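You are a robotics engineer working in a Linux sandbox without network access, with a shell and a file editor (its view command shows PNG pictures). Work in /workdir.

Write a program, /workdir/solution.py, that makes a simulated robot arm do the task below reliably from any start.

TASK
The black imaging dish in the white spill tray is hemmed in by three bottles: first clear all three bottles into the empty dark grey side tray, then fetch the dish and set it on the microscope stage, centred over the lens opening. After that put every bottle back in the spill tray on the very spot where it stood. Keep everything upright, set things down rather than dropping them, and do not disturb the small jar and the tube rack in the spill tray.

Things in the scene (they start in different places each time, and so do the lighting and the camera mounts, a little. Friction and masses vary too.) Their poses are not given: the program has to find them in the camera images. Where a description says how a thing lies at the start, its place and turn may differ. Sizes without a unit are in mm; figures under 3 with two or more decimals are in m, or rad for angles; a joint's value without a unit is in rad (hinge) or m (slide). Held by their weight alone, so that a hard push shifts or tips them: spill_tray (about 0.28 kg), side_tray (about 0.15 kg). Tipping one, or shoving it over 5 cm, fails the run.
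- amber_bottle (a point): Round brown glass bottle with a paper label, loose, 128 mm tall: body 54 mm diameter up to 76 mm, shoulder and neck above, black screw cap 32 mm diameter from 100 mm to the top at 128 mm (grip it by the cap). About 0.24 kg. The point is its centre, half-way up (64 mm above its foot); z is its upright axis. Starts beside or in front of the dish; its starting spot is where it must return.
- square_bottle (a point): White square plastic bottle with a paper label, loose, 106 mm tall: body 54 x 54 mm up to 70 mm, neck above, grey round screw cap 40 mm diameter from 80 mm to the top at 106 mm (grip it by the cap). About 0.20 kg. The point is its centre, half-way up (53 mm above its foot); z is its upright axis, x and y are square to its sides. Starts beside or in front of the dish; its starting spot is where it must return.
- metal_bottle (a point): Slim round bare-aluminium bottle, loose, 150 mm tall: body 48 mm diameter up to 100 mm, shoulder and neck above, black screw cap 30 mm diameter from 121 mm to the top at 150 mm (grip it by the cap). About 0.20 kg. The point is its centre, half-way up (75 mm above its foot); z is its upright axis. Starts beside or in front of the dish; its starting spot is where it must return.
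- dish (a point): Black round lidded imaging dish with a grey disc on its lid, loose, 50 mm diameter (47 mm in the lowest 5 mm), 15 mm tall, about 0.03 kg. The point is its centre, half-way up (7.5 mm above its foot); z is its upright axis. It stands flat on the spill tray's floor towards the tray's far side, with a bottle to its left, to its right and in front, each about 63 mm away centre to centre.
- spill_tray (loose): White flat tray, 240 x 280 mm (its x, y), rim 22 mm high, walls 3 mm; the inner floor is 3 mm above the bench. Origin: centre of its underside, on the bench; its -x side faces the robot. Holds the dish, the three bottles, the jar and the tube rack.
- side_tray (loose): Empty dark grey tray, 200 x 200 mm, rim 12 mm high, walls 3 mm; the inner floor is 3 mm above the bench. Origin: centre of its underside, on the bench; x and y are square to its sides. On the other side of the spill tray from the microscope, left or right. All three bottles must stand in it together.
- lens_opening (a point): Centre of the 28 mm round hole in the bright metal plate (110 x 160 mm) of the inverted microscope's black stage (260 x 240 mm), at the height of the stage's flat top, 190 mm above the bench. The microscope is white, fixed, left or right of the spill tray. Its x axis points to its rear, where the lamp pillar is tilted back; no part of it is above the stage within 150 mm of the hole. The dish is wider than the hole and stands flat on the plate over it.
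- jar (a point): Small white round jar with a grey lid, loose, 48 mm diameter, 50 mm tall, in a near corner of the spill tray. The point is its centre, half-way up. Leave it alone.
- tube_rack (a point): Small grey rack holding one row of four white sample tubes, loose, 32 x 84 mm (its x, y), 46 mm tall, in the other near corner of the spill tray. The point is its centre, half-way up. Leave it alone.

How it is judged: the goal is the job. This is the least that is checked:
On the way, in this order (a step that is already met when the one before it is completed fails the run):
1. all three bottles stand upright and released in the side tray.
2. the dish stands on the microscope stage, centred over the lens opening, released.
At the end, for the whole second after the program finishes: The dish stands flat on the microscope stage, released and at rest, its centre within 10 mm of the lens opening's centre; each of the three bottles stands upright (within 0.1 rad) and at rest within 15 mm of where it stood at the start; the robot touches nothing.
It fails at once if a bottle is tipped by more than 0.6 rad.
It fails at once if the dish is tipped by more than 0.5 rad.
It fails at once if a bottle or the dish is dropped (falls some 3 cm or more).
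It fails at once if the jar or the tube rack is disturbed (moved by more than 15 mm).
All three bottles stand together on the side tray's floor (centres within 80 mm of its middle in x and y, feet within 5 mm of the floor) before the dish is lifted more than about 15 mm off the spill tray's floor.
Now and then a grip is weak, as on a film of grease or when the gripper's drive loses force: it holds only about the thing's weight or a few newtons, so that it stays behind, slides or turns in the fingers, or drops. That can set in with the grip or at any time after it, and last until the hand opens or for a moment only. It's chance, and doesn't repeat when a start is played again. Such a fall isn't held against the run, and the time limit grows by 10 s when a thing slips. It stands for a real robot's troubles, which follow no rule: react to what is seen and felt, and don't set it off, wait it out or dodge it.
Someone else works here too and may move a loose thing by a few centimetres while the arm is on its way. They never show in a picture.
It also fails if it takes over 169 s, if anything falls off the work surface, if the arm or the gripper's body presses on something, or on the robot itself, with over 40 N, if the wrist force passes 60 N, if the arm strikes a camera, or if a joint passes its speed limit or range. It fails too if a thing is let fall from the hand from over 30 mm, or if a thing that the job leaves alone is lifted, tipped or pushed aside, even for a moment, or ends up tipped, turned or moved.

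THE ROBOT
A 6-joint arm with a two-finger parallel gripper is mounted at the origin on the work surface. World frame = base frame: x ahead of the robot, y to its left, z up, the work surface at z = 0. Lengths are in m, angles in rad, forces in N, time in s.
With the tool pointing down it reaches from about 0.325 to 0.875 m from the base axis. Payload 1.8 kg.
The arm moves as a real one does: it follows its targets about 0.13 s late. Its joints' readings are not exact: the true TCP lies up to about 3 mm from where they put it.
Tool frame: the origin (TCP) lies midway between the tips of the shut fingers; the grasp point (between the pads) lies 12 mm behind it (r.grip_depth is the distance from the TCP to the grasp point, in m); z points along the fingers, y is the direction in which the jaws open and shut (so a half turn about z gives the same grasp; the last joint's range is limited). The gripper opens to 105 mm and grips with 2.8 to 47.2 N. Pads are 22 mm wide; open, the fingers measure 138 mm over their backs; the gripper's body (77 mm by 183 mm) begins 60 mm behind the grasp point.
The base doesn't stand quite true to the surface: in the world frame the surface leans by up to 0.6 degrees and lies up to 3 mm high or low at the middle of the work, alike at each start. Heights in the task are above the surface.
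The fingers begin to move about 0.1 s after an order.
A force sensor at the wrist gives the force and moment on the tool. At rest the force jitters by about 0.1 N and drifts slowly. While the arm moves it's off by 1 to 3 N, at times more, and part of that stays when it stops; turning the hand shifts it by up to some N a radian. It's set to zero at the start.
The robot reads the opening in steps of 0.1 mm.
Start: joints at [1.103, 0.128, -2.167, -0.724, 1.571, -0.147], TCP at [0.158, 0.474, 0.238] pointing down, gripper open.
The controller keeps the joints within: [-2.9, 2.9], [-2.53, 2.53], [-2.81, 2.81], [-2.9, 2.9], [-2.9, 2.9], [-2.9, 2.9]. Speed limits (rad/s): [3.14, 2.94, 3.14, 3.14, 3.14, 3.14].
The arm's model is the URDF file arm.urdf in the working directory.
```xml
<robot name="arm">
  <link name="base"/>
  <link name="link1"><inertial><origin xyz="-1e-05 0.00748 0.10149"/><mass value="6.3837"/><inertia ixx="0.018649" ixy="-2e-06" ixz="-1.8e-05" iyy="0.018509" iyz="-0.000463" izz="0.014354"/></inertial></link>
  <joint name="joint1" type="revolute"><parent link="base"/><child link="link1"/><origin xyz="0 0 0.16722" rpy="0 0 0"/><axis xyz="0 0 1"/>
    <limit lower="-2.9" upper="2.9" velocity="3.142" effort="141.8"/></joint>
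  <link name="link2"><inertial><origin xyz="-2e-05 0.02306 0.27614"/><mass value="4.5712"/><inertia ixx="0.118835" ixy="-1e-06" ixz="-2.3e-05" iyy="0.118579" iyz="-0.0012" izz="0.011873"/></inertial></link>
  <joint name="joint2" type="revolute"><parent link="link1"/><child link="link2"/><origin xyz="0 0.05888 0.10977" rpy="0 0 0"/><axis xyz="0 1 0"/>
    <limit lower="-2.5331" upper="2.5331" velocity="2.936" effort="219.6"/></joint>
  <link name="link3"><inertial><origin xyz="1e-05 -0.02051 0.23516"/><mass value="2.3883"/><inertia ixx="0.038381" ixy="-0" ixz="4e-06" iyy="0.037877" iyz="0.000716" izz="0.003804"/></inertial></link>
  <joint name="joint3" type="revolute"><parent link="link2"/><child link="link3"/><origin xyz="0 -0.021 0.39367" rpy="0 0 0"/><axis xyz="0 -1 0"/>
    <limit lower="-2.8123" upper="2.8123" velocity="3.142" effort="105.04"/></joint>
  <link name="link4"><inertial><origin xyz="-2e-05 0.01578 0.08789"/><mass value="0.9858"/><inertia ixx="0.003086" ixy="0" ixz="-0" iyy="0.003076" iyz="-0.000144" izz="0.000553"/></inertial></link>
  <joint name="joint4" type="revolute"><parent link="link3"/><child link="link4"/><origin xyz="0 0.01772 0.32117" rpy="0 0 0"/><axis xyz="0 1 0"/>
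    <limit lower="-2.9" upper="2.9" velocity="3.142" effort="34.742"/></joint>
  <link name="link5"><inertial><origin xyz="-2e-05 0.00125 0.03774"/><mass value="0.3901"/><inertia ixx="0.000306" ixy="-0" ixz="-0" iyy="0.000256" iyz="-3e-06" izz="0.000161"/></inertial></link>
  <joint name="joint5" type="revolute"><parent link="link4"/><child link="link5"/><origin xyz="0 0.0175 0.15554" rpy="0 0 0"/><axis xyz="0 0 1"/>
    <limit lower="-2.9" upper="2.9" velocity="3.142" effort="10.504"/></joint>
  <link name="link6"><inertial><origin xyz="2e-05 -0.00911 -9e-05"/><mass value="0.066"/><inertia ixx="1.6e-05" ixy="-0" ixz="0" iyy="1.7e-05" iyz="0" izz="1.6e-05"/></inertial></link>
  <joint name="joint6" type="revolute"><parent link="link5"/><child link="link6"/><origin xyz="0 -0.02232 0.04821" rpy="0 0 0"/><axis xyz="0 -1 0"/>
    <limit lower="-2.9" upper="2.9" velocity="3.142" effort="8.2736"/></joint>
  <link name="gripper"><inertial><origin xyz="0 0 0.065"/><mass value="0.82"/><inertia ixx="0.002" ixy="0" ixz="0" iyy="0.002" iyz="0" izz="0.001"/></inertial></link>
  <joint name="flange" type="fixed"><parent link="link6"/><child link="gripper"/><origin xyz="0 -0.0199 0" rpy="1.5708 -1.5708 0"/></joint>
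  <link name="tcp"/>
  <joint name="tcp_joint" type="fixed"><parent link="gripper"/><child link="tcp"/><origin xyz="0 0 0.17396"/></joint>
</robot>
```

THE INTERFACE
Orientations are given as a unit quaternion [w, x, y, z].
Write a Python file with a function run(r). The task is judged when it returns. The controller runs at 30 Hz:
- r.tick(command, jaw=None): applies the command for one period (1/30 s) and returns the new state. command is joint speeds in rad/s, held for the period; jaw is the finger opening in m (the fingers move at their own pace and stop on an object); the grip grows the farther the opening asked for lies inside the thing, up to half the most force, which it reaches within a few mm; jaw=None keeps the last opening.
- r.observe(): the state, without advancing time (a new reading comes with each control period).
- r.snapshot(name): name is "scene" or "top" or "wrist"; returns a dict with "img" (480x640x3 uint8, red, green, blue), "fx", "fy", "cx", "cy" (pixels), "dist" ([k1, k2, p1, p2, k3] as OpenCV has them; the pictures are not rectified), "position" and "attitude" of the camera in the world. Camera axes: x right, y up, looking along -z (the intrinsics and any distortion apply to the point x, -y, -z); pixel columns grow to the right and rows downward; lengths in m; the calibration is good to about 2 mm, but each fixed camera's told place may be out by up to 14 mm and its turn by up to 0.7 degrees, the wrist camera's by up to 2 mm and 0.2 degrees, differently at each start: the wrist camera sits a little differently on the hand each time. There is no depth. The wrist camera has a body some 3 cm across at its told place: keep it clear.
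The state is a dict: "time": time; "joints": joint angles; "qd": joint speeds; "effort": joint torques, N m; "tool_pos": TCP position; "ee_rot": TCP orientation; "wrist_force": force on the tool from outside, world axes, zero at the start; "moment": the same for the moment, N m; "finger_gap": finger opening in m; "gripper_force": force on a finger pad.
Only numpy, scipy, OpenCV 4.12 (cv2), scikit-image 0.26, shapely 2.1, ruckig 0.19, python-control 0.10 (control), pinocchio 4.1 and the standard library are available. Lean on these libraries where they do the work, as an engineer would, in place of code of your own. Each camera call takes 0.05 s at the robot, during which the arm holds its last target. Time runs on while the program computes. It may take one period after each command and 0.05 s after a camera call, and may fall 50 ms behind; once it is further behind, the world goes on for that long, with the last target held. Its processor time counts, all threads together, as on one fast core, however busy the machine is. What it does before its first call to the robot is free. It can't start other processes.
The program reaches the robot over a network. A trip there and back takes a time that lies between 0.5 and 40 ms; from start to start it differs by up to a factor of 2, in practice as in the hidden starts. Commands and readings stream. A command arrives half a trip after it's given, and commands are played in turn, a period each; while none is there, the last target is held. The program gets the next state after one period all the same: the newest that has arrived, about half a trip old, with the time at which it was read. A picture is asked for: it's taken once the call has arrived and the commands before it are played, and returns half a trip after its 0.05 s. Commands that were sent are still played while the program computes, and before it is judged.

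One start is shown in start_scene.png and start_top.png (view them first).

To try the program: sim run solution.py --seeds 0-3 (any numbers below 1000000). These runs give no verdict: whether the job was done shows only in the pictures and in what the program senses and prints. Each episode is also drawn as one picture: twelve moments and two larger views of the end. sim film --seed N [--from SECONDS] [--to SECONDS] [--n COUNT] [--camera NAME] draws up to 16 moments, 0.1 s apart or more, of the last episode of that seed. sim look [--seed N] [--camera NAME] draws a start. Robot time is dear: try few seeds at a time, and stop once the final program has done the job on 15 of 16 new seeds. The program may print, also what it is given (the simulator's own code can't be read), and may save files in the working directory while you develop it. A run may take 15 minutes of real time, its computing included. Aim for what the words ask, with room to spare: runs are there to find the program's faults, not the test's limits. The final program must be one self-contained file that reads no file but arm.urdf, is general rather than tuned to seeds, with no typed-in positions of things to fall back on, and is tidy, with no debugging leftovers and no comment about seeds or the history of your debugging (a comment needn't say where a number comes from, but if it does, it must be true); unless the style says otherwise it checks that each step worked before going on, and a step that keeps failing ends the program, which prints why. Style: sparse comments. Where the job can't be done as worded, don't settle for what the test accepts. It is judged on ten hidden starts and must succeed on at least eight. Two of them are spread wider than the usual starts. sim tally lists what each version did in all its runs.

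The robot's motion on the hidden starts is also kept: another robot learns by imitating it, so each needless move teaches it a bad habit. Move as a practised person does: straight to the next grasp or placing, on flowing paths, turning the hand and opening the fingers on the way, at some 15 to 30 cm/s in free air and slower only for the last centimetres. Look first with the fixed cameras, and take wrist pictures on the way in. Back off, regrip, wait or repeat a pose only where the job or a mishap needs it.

View /workdir/start_scene.png

View /workdir/start_top.png

```bash
cd /workdir; ls -la; cat arm.urdf | head -5; sim --help; sim run --help; sim look --help; sim film --help; nproc; which python python3; python3 -V
```

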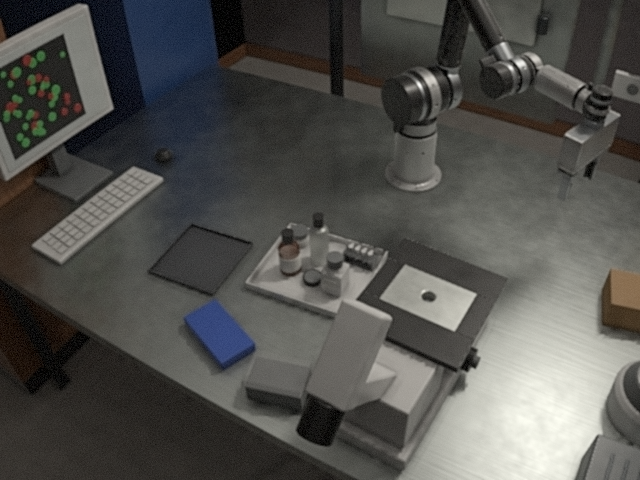

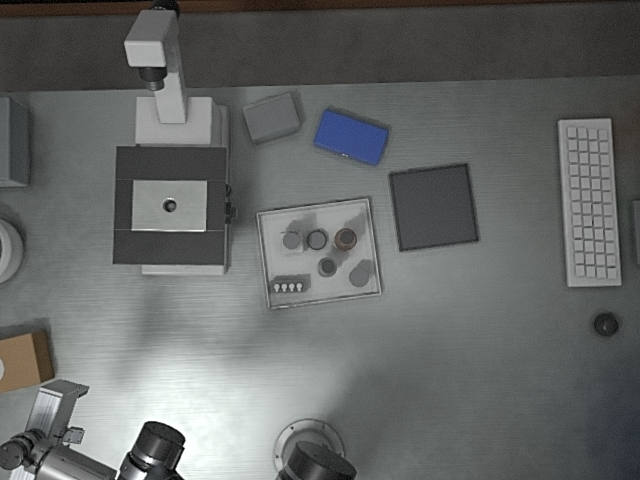

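```text
total 868
drwxr-xr-x  3 agent agent   4096 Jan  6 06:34 .
drwxr-xr-x 23 root  root    4096 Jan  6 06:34 ..
-rw-r--r--  1 agent agent   3051 Jan  1  1970 arm.urdf
drwxr-xr-x  2 agent agent   4096 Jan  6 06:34 pics
-rw-r--r--  1 agent agent 459277 Jan  1  1970 start_scene.png
-rw-r--r--  1 agent agent 408550 Jan  1  1970 start_top.png
<robot name="arm">
  <link name="base"/>
  <link name="link1"><inertial><origin xyz="-1e-05 0.00748 0.10149"/><mass value="6.3837"/><inertia ixx="0.018649" ixy="-2e-06" ixz="-1.8e-05" iyy="0.018509" iyz="-0.000463" izz="0.014354"/></inertial></link>
  <joint name="joint1" type="revolute"><parent link="base"/><child link="link1"/><origin xyz="0 0 0.16722" rpy="0 0 0"/><axis xyz="0 0 1"/>
    <limit lower="-2.9" upper="2.9" velocity="3.142" effort="141.8"/></joint>
usage: sim [-h] {run,look,film,tally} ...

positional arguments:
  {run,look,film,tally}

options:
  -h, --help            show this help message and exit
usage: sim run [-h] [--seeds SEEDS] [--film] program

positional arguments:
  program

options:
  -h, --help     show this help message and exit
  --seeds SEEDS
  --film
usage: sim look [-h] [--seed SEED] [--camera CAMERA]

options:
  -h, --help       show this help message and exit
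  --seed SEED
  --camera CAMERA
usage: sim film [-h] [--seed SEED] [--from START] [--to STOP] [--n N]
                [--camera CAMERA]

options:
  -h, --help       show this help message and exit
  --seed SEED
  --from START
  --to STOP
  --n N
  --camera CAMERA
4
/bin/python
/bin/python3
Python 3.13.15
```

```bash
cd /workdir; ls pics; time sim look --seed 1 --camera top; sim look --seed 1 --camera wrist; sim look --seed 2; sim tally; ls pics
```

```text
picture: /workdir/pics/look_1.png
picture: /workdir/pics/look_2.png
picture: /workdir/pics/look_3.png
no runs yet
look_1.png
look_2.png
look_3.png

real	0m3.518s
user	0m0.058s
sys	0m0.010s
```

View /workdir/pics/look_1.png

View /workdir/pics/look_2.png

View /workdir/pics/look_3.png

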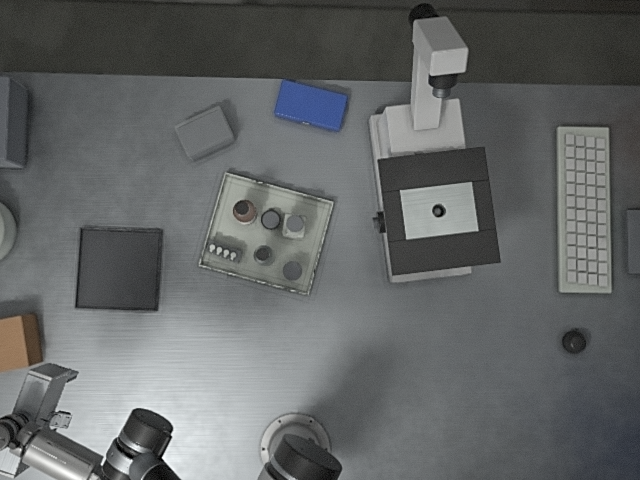

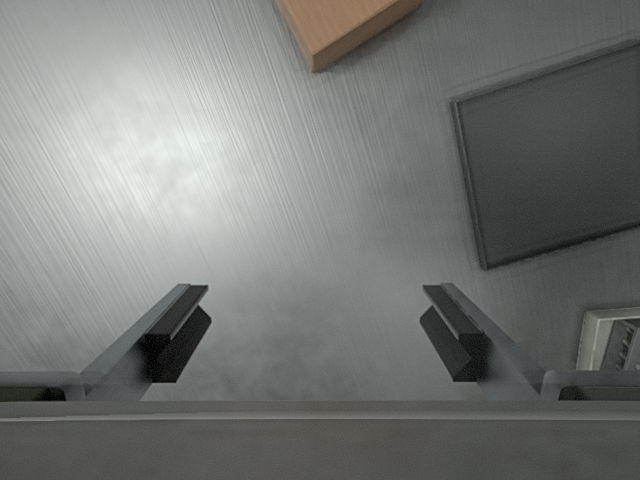

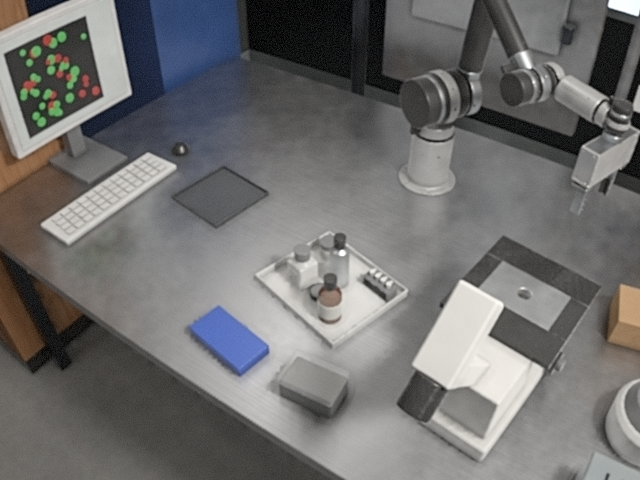

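```bash
cd /workdir; mkdir -p dev data; cat > dev/snap.py <<'E'
import pickle, time, os, numpy as np
def run(r):
    s=r.observe()
    d={'state':s}
    for n in ['top','scene','wrist']:
        d[n]=r.snapshot(n)
    d['top2']=r.snapshot('top')
    tag='%d_%d'%(time.time()*1000,os.getpid())
    pickle.dump(d,open('data/snap_%s.pkl'%tag,'wb'))
    print(tag, r.grip_depth, [a for a in dir(r) if not a.startswith('_')])
    print(s)
    for n in ['top','scene','wrist']: print(n,{k:v for k,v in d[n].items() if k!='img'})
E
time sim run dev/snap.py --seeds 0-3; ls data pics
```

```text
seed 0: ran (1.59 s)
  peaks (forces smoothed over 0.04 s; joint_speed as a share of its limit): {'wrist_N': 0.01, 'joint_speed': 0.0}
  printed:
    1799217294542_1142 0.0115 ['MotionError', 'grip_depth', 'observe', 'snapshot', 'tick']
    {'time': 0.0, 'joints': array([ 1.10329256,  0.12880507, -2.16787239, -0.72373788,  1.57080657,
           -0.14672452]), 'qd': array([ 0.0003654 , -0.00031342, -0.001023  , -0.00145564, -0.00069799,
           -0.00010274]), 'effort': array([-4.92056114e-02, -1.68071544e+01,  1.91748873e+01, -3.29075526e+00,
           -1.23143060e-02,  1.53366413e-03]), 'tool_pos': array([0.15739496, 0.47399013, 0.23759174]), 'ee_rot': array([ 4.88673405e-04,  8.10957660e-01,  5.85103858e-01, -9.53730621e-04]), 'wrist_force': array([0., 0., 0.]), 'moment': array([-8.53928778e-05, -1.20150507e-03,  7.26802913e-04]), 'gripper_force': 0.0, 'finger_gap': 0.105336}
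    top {'fx': 580.6781614548698, 'fy': 580.6781614548698, 'cx': 311.3886569758995, 'cy': 240.749225821554, 'dist': array([0.01675612, 0.        , 0.        , 0.        , 0.        ]), 'position': array([ 0.42353337, -0.02797977,  1.47386928]), 'attitude': array([ 0.70865136,  0.0228531 , -0.01715232, -0.70497999])}
    scene {'fx': 585.3843694137894, 'fy': 585.3843694137894, 'cx': 332.8866821251756, 'cy': 234.46827221178745, 'dist': array([-0.19049714,  0.        ,  0.        ,  0.        ,  0.        ]), 'position': array([1.36422088, 0.49917049, 1.05294311]), 'attitude': array([0.44349837, 0.20671   , 0.34973947, 0.79891331])}
    wrist {'fx': 335.6987692526744, 'fy': 335.6987692526744, 'cx': 317.9368335883732, 'cy': 241.05242507989166, 'dist': array([0.00884905, 0.        , 0.        , 0.        , 0.        ]), 'position': array([0.18254812, 0.54562838, 0.39177814]), 'attitude': array([ 0.97741214, -0.13870766,  0.02258872, -0.15784625])}
seed 1: ran (1.62 s)
  peaks (forces smoothed over 0.04 s; joint_speed as a share of its limit): {'wrist_N': 0.01, 'joint_speed': 0.0}
  printed:
    1799217293160_1144 0.0115 ['MotionError', 'grip_depth', 'observe', 'snapshot', 'tick']
    {'time': 0.0, 'joints': array([ 1.10330395,  0.12881551, -2.16788828, -0.72374922,  1.57080979,
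           -0.14669439]), 'qd': array([-0.00026272,  0.00012936, -0.00088903, -0.00111541,  0.00104988,
            0.0006898 ]), 'effort': array([-4.83202466e-02, -1.68125082e+01,  1.91769080e+01, -3.29014893e+00,
           -7.80268379e-03,  3.70256585e-03]), 'tool_pos': array([0.15738678, 0.47398796, 0.23758184]), 'ee_rot': array([ 4.90714241e-04,  8.10963138e-01,  5.85096252e-01, -9.61114889e-04]), 'wrist_force': array([0., 0., 0.]), 'moment': array([0.01392613, 0.00928355, 0.00524752]), 'gripper_force': 0.0, 'finger_gap': 0.105336}
    top {'fx': 580.6781614548698, 'fy': 580.6781614548698, 'cx': 311.3886569758995, 'cy': 240.749225821554, 'dist': array([0.01675612, 0.        , 0.        , 0.        , 0.        ]), 'position': array([ 0.41294746, -0.00412575,  1.44958151]), 'attitude': array([ 0.71204366,  0.01805107, -0.02415788, -0.70148726])}
    scene {'fx': 585.3843694137894, 'fy': 585.3843694137894, 'cx': 332.8866821251756, 'cy': 234.46827221178745, 'dist': array([-0.19049714,  0.        ,  0.        ,  0.        ,  0.        ]), 'position': array([1.35181764, 0.52230164, 1.04589548]), 'attitude': array([0.44029461, 0.18703051, 0.3499138 , 0.80543192])}
    wrist {'fx': 335.6987692526744, 'fy': 335.6987692526744, 'cx': 317.9368335883732, 'cy': 241.05242507989166, 'dist': array([0.00884905, 0.        , 0.        , 0.        , 0.        ]), 'position': array([0.18254864, 0.54562803, 0.39177602]), 'attitude': array([ 0.97741214, -0.13870778,  0.02258888, -0.15784613])}
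seed 2: ran (1.66 s)
  peaks (forces smoothed over 0.04 s; joint_speed as a share of its limit): {'wrist_N': 0.01, 'joint_speed': 0.0}
  printed:
    1799217293145_1147 0.0115 ['MotionError', 'grip_depth', 'observe', 'snapshot', 'tick']
    {'time': 0.0, 'joints': array([ 1.10331928,  0.1288159 , -2.16788095, -0.72373894,  1.5707974 ,
           -0.14668525]), 'qd': array([-0.00037599, -0.00043775,  0.00046423, -0.00074989,  0.00060975,
           -0.00077063]), 'effort': array([-4.91909444e-02, -1.68161070e+01,  1.91747278e+01, -3.29083665e+00,
           -1.19438413e-02, -3.04041165e-03]), 'tool_pos': array([0.15738231, 0.47398998, 0.2375828 ]), 'ee_rot': array([ 4.96997078e-04,  8.10961320e-01,  5.85098769e-01, -9.59738954e-04]), 'wrist_force': array([0., 0., 0.]), 'moment': array([-0.00021378,  0.00202316,  0.00152565]), 'gripper_force': 0.0, 'finger_gap': 0.105336}
    top {'fx': 580.6781614548698, 'fy': 580.6781614548698, 'cx': 311.3886569758995, 'cy': 240.749225821554, 'dist': array([0.01675612, 0.        , 0.        , 0.        , 0.        ]), 'position': array([ 0.41780072, -0.03667563,  1.45954444]), 'attitude': array([ 0.70674261,  0.03253008, -0.00764707, -0.70668112])}
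    scene {'fx': 585.3843694137894, 'fy': 585.3843694137894, 'cx': 332.8866821251756, 'cy': 234.46827221178745, 'dist': array([-0.19049714,  0.        ,  0.        ,  0.        ,  0.        ]), 'position': array([1.3341505 , 0.53194045, 1.03981294]), 'attitude': array([0.42755538, 0.20175272, 0.35006694, 0.80866889])}
    wrist {'fx': 335.6987692526744, 'fy': 335.6987692526744, 'cx': 317.9368335883732, 'cy': 241.05242507989166, 'dist': array([0.00884905, 0.        , 0.        , 0.        , 0.        ]), 'position': array([0.18254987, 0.54563052, 0.39177343]), 'attitude': array([ 0.97741214, -0.13870777,  0.02258878, -0.15784617])}
seed 3: ran (1.66 s)
  peaks (forces smoothed over 0.04 s; joint_speed as a share of its limit): {'wrist_N': 0.01, 'joint_speed': 0.0}
  printed:
    1799217294640_1148 0.0115 ['MotionError', 'grip_depth', 'observe', 'snapshot', 'tick']
    {'time': 0.0, 'joints': array([ 1.10330823,  0.12881385, -2.16789233, -0.72374024,  1.57082513,
           -0.14670039]), 'qd': array([-5.25572708e-04,  4.23071281e-04, -1.39826039e-05, -5.69079207e-04,
           -1.20058347e-04, -5.57326853e-04]), 'effort': array([-5.26080924e-02, -1.68221535e+01,  1.91738080e+01, -3.28625618e+00,
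           -1.00172228e-02, -6.84942926e-04]), 'tool_pos': array([0.15738016, 0.4739869 , 0.23757903]), 'ee_rot': array([ 4.86524636e-04,  8.10960128e-01,  5.85100414e-01, -9.69693695e-04]), 'wrist_force': array([0., 0., 0.]), 'moment': array([-0.01096327,  0.00171715,  0.00835757]), 'gripper_force': 0.0, 'finger_gap': 0.105336}
    top {'fx': 580.6781614548698, 'fy': 580.6781614548698, 'cx': 311.3886569758995, 'cy': 240.749225821554, 'dist': array([0.01675612, 0.        , 0.        , 0.        , 0.        ]), 'position': array([ 0.44584056, -0.03989511,  1.49068761]), 'attitude': array([ 0.71240659,  0.01022722, -0.00562228, -0.7016699 ])}
    scene {'fx': 585.3843694137894, 'fy': 585.3843694137894, 'cx': 332.8866821251756, 'cy': 234.46827221178745, 'dist': array([-0.19049714,  0.        ,  0.        ,  0.        ,  0.        ]), 'position': array([1.35376342, 0.53352902, 1.04104244]), 'attitude': array([0.43005329, 0.19480228, 0.36361591, 0.80305025])}
    wrist {'fx': 335.6987692526744, 'fy': 335.6987692526744, 'cx': 317.9368335883732, 'cy': 241.05242507989166, 'dist': array([0.00884905, 0.        , 0.        , 0.        , 0.        ]), 'position': array([0.18254852, 0.54562899, 0.39177685]), 'attitude': array([ 0.97741214, -0.13870777,  0.02258878, -0.15784617])}
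4 run
data:
snap_1799217293145_1147.pkl
snap_1799217293160_1144.pkl
snap_1799217294542_1142.pkl
snap_1799217294640_1148.pkl

pics:
look_1.png
look_2.png
look_3.png

real	0m7.615s
user	0m0.047s
sys	0m0.010s
```

```bash
cd /workdir; sim run dev/snap.py --seeds 4-19 | grep -A2 '^seed' | grep -E '^seed|^    1' | head -3; ls data | wc -l; cat > dev/mont.py <<'E'
import pickle,glob,cv2,numpy as np
fs=sorted(glob.glob('data/snap_*.pkl'))
for cam in ['top','scene']:
  for k in range(0,len(fs),10):
    ims=[pickle.load(open(f,'rb'))[cam]['img'] for f in fs[k:k+10]]
    if cam=='top': ims=[i[:360] for i in ims]
    else: ims=[i[120:480] for i in ims]
    while len(ims)%3: ims.append(np.zeros_like(ims[0]))
    m=np.vstack([np.hstack(ims[i:i+3]) for i in range(0,len(ims),3)])
    cv2.imwrite(f'pics/m_{cam}_{k}.png',m[...,::-1])
E
python dev/mont.py
```

View /workdir/pics/m_top_0.png

View /workdir/pics/m_top_10.png

View /workdir/pics/m_scene_0.png

```text
seed 4: ran (1.61 s)
seed 5: ran (1.62 s)
seed 6: ran (1.62 s)
20
```

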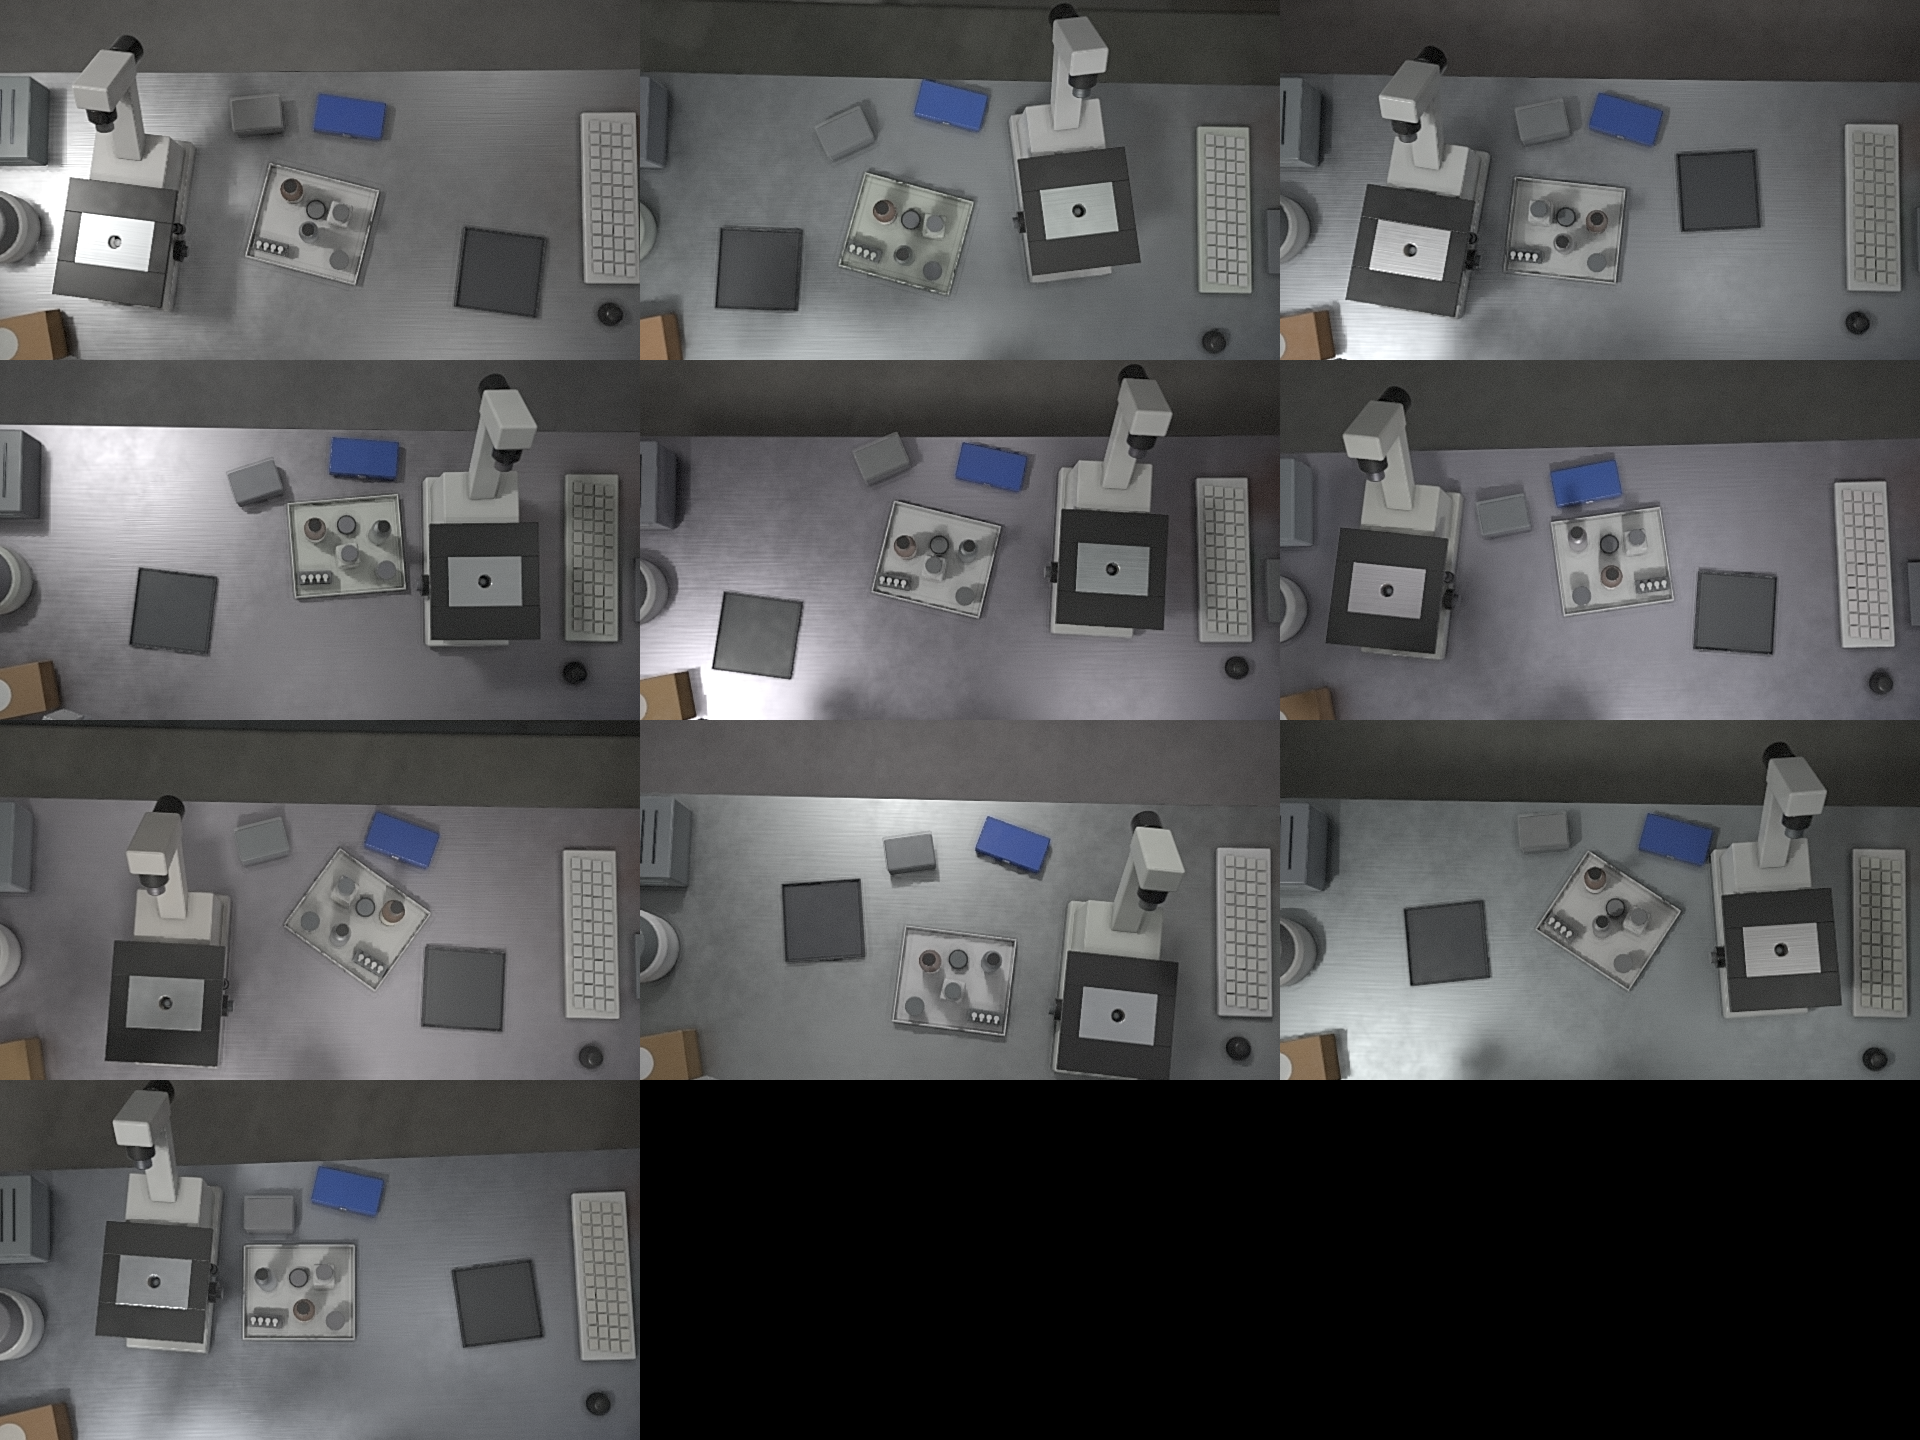

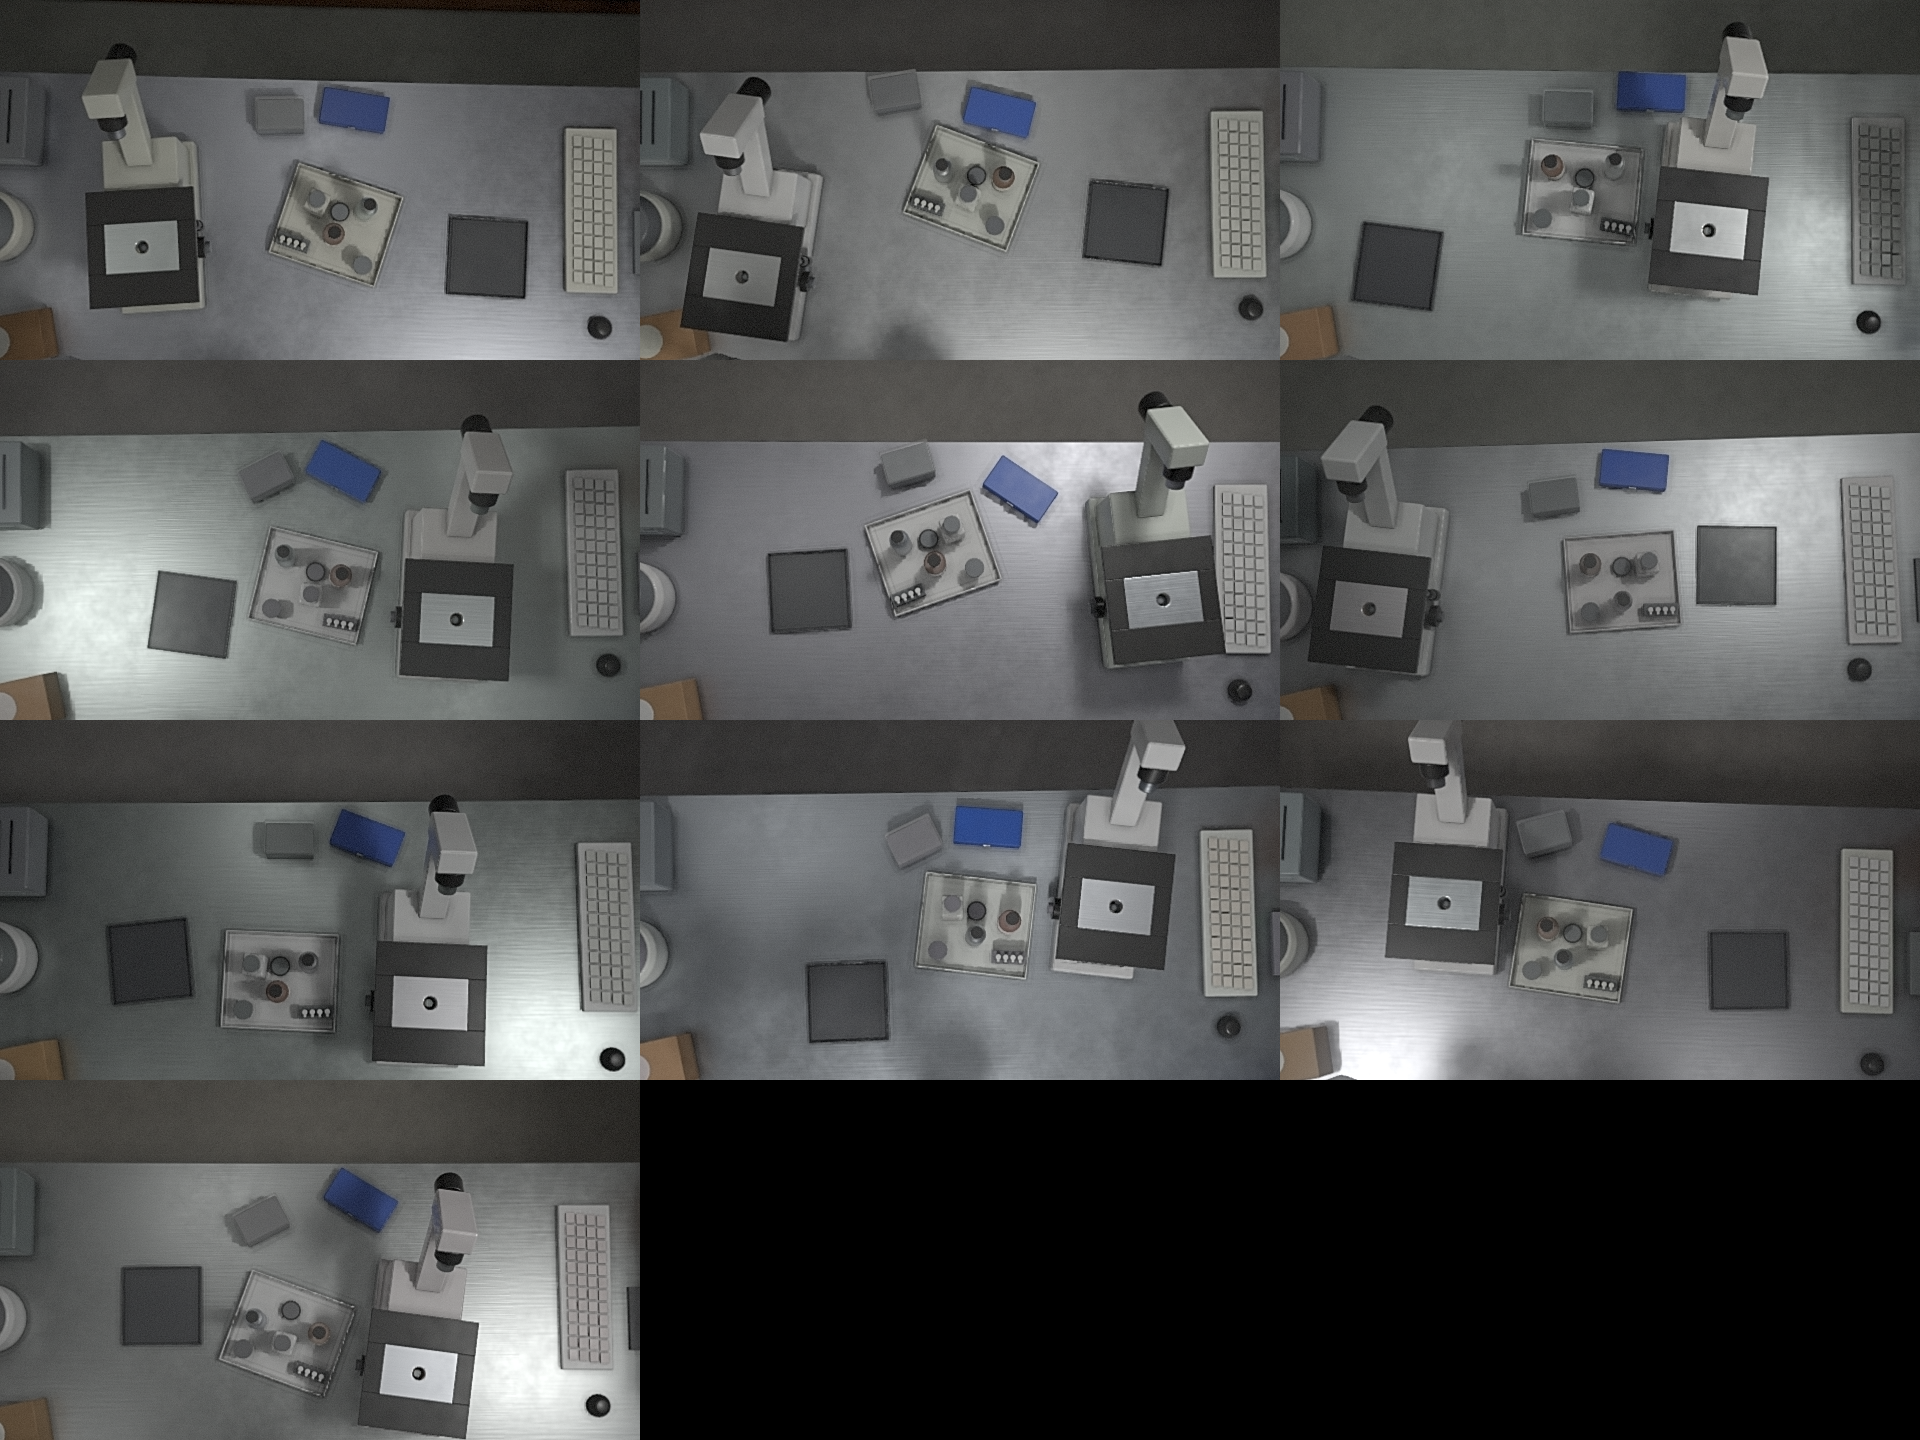

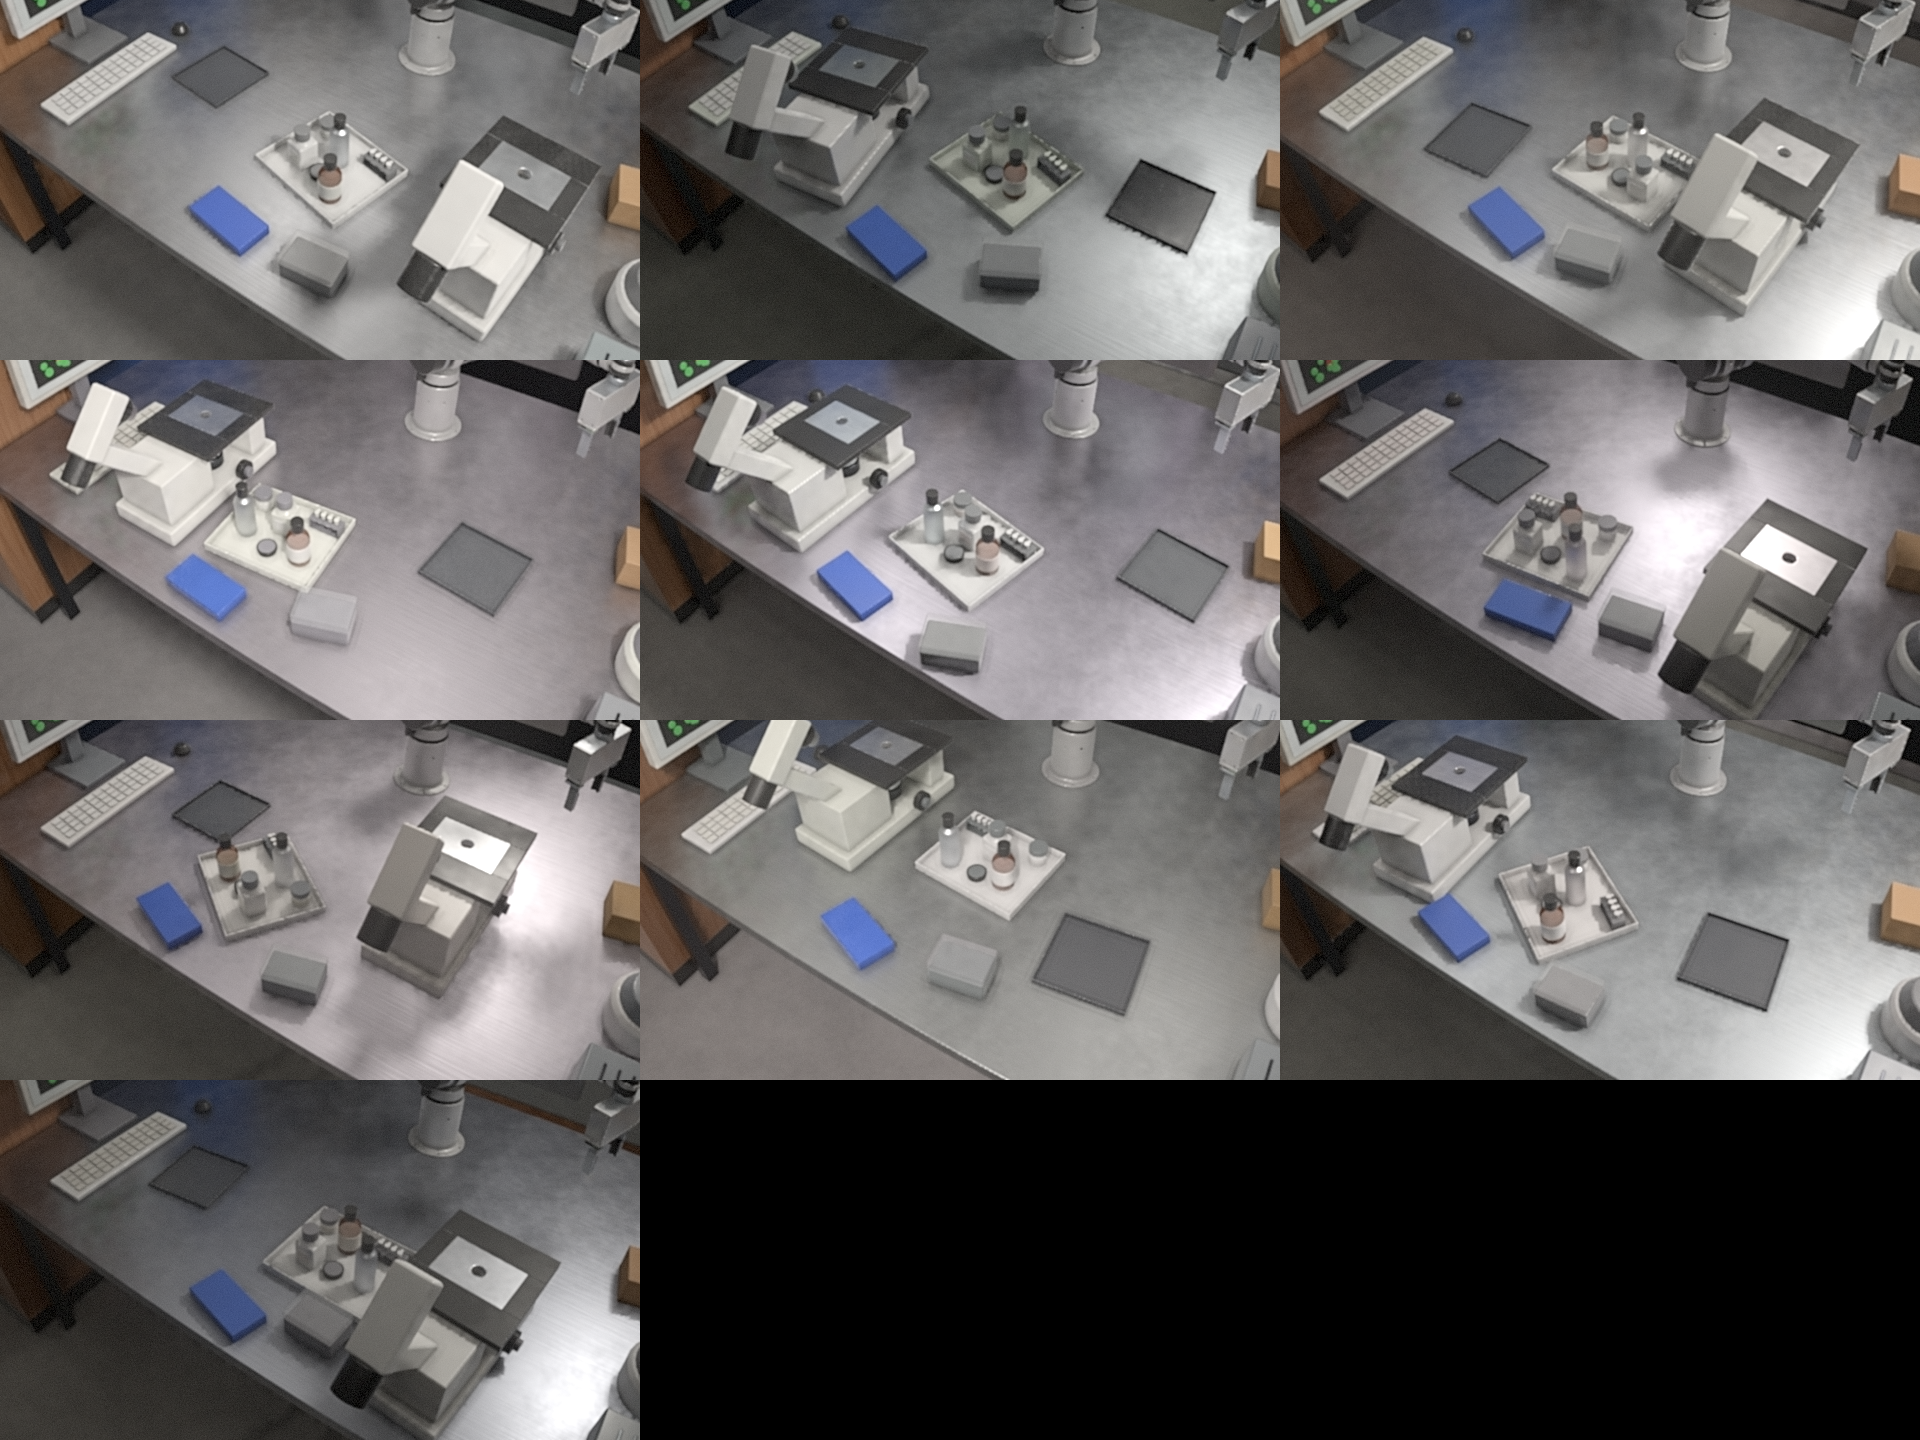

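```bash
cd /workdir; cat > dev/zoom.py <<'E'
import pickle,glob,cv2,numpy as np
fs=sorted(glob.glob('data/snap_*.pkl'))
ims=[cv2.resize(pickle.load(open(f,'rb'))['top']['img'][125:315,225:415],None,fx=2.5,fy=2.5,interpolation=cv2.INTER_CUBIC) for f in fs[:12]]
m=np.vstack([np.hstack(ims[i:i+4]) for i in range(0,len(ims),4)])
cv2.imwrite('pics/z.png',m[...,::-1])
from scipy.spatial.transform import Rotation as R
import pinocchio as pin
d=pickle.load(open(fs[0],'rb'));s=d['state'];w=d['wrist']
q=lambda a:R.from_quat(a,scalar_first=True).as_matrix()
Rt=q(s['ee_rot']);print(Rt.T@(w['position']-s['tool_pos']),'\n',Rt.T@q(w['attitude']))
m=pin.buildModelFromUrdf('arm.urdf');da=m.createData();pin.framesForwardKinematics(m,da,s['joints'])
for i in range(7):print(da.oMi[i].translation)
print(da.oMf[m.getFrameId('tcp')])
a=d['top']['img'].astype(float);b=d['top2']['img'].astype(float);print((a-b).std()/1.414,(a-b).mean())
E
python dev/zoom.py
```

View /workdir/pics/z.png

```text
[ 0.07559179  0.0012452  -0.15435302] 
 [[ 5.16772316e-04  9.61092515e-01  2.76226193e-01]
 [ 9.99999865e-01 -5.10482410e-04 -9.46739419e-05]
 [ 5.00181959e-05  2.76226205e-01 -9.61092650e-01]]
[0. 0. 0.]
[0.      0.      0.16722]
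[-0.05256265  0.02653342  0.27699   ]
[-0.01102677  0.06221505  0.66739833]
[0.08139873 0.28463207 0.45420272]
[0.13586801 0.43136968 0.45386651]
[0.15757134 0.47436397 0.43144235]
  R =
    0.315321     0.948985 -0.000978523
    0.948983    -0.315322  -0.00192802
 -0.00213821 -0.000320659    -0.999998
  p = 0.157382  0.47399 0.237583

2.4342761921973906 -0.000478515625
```

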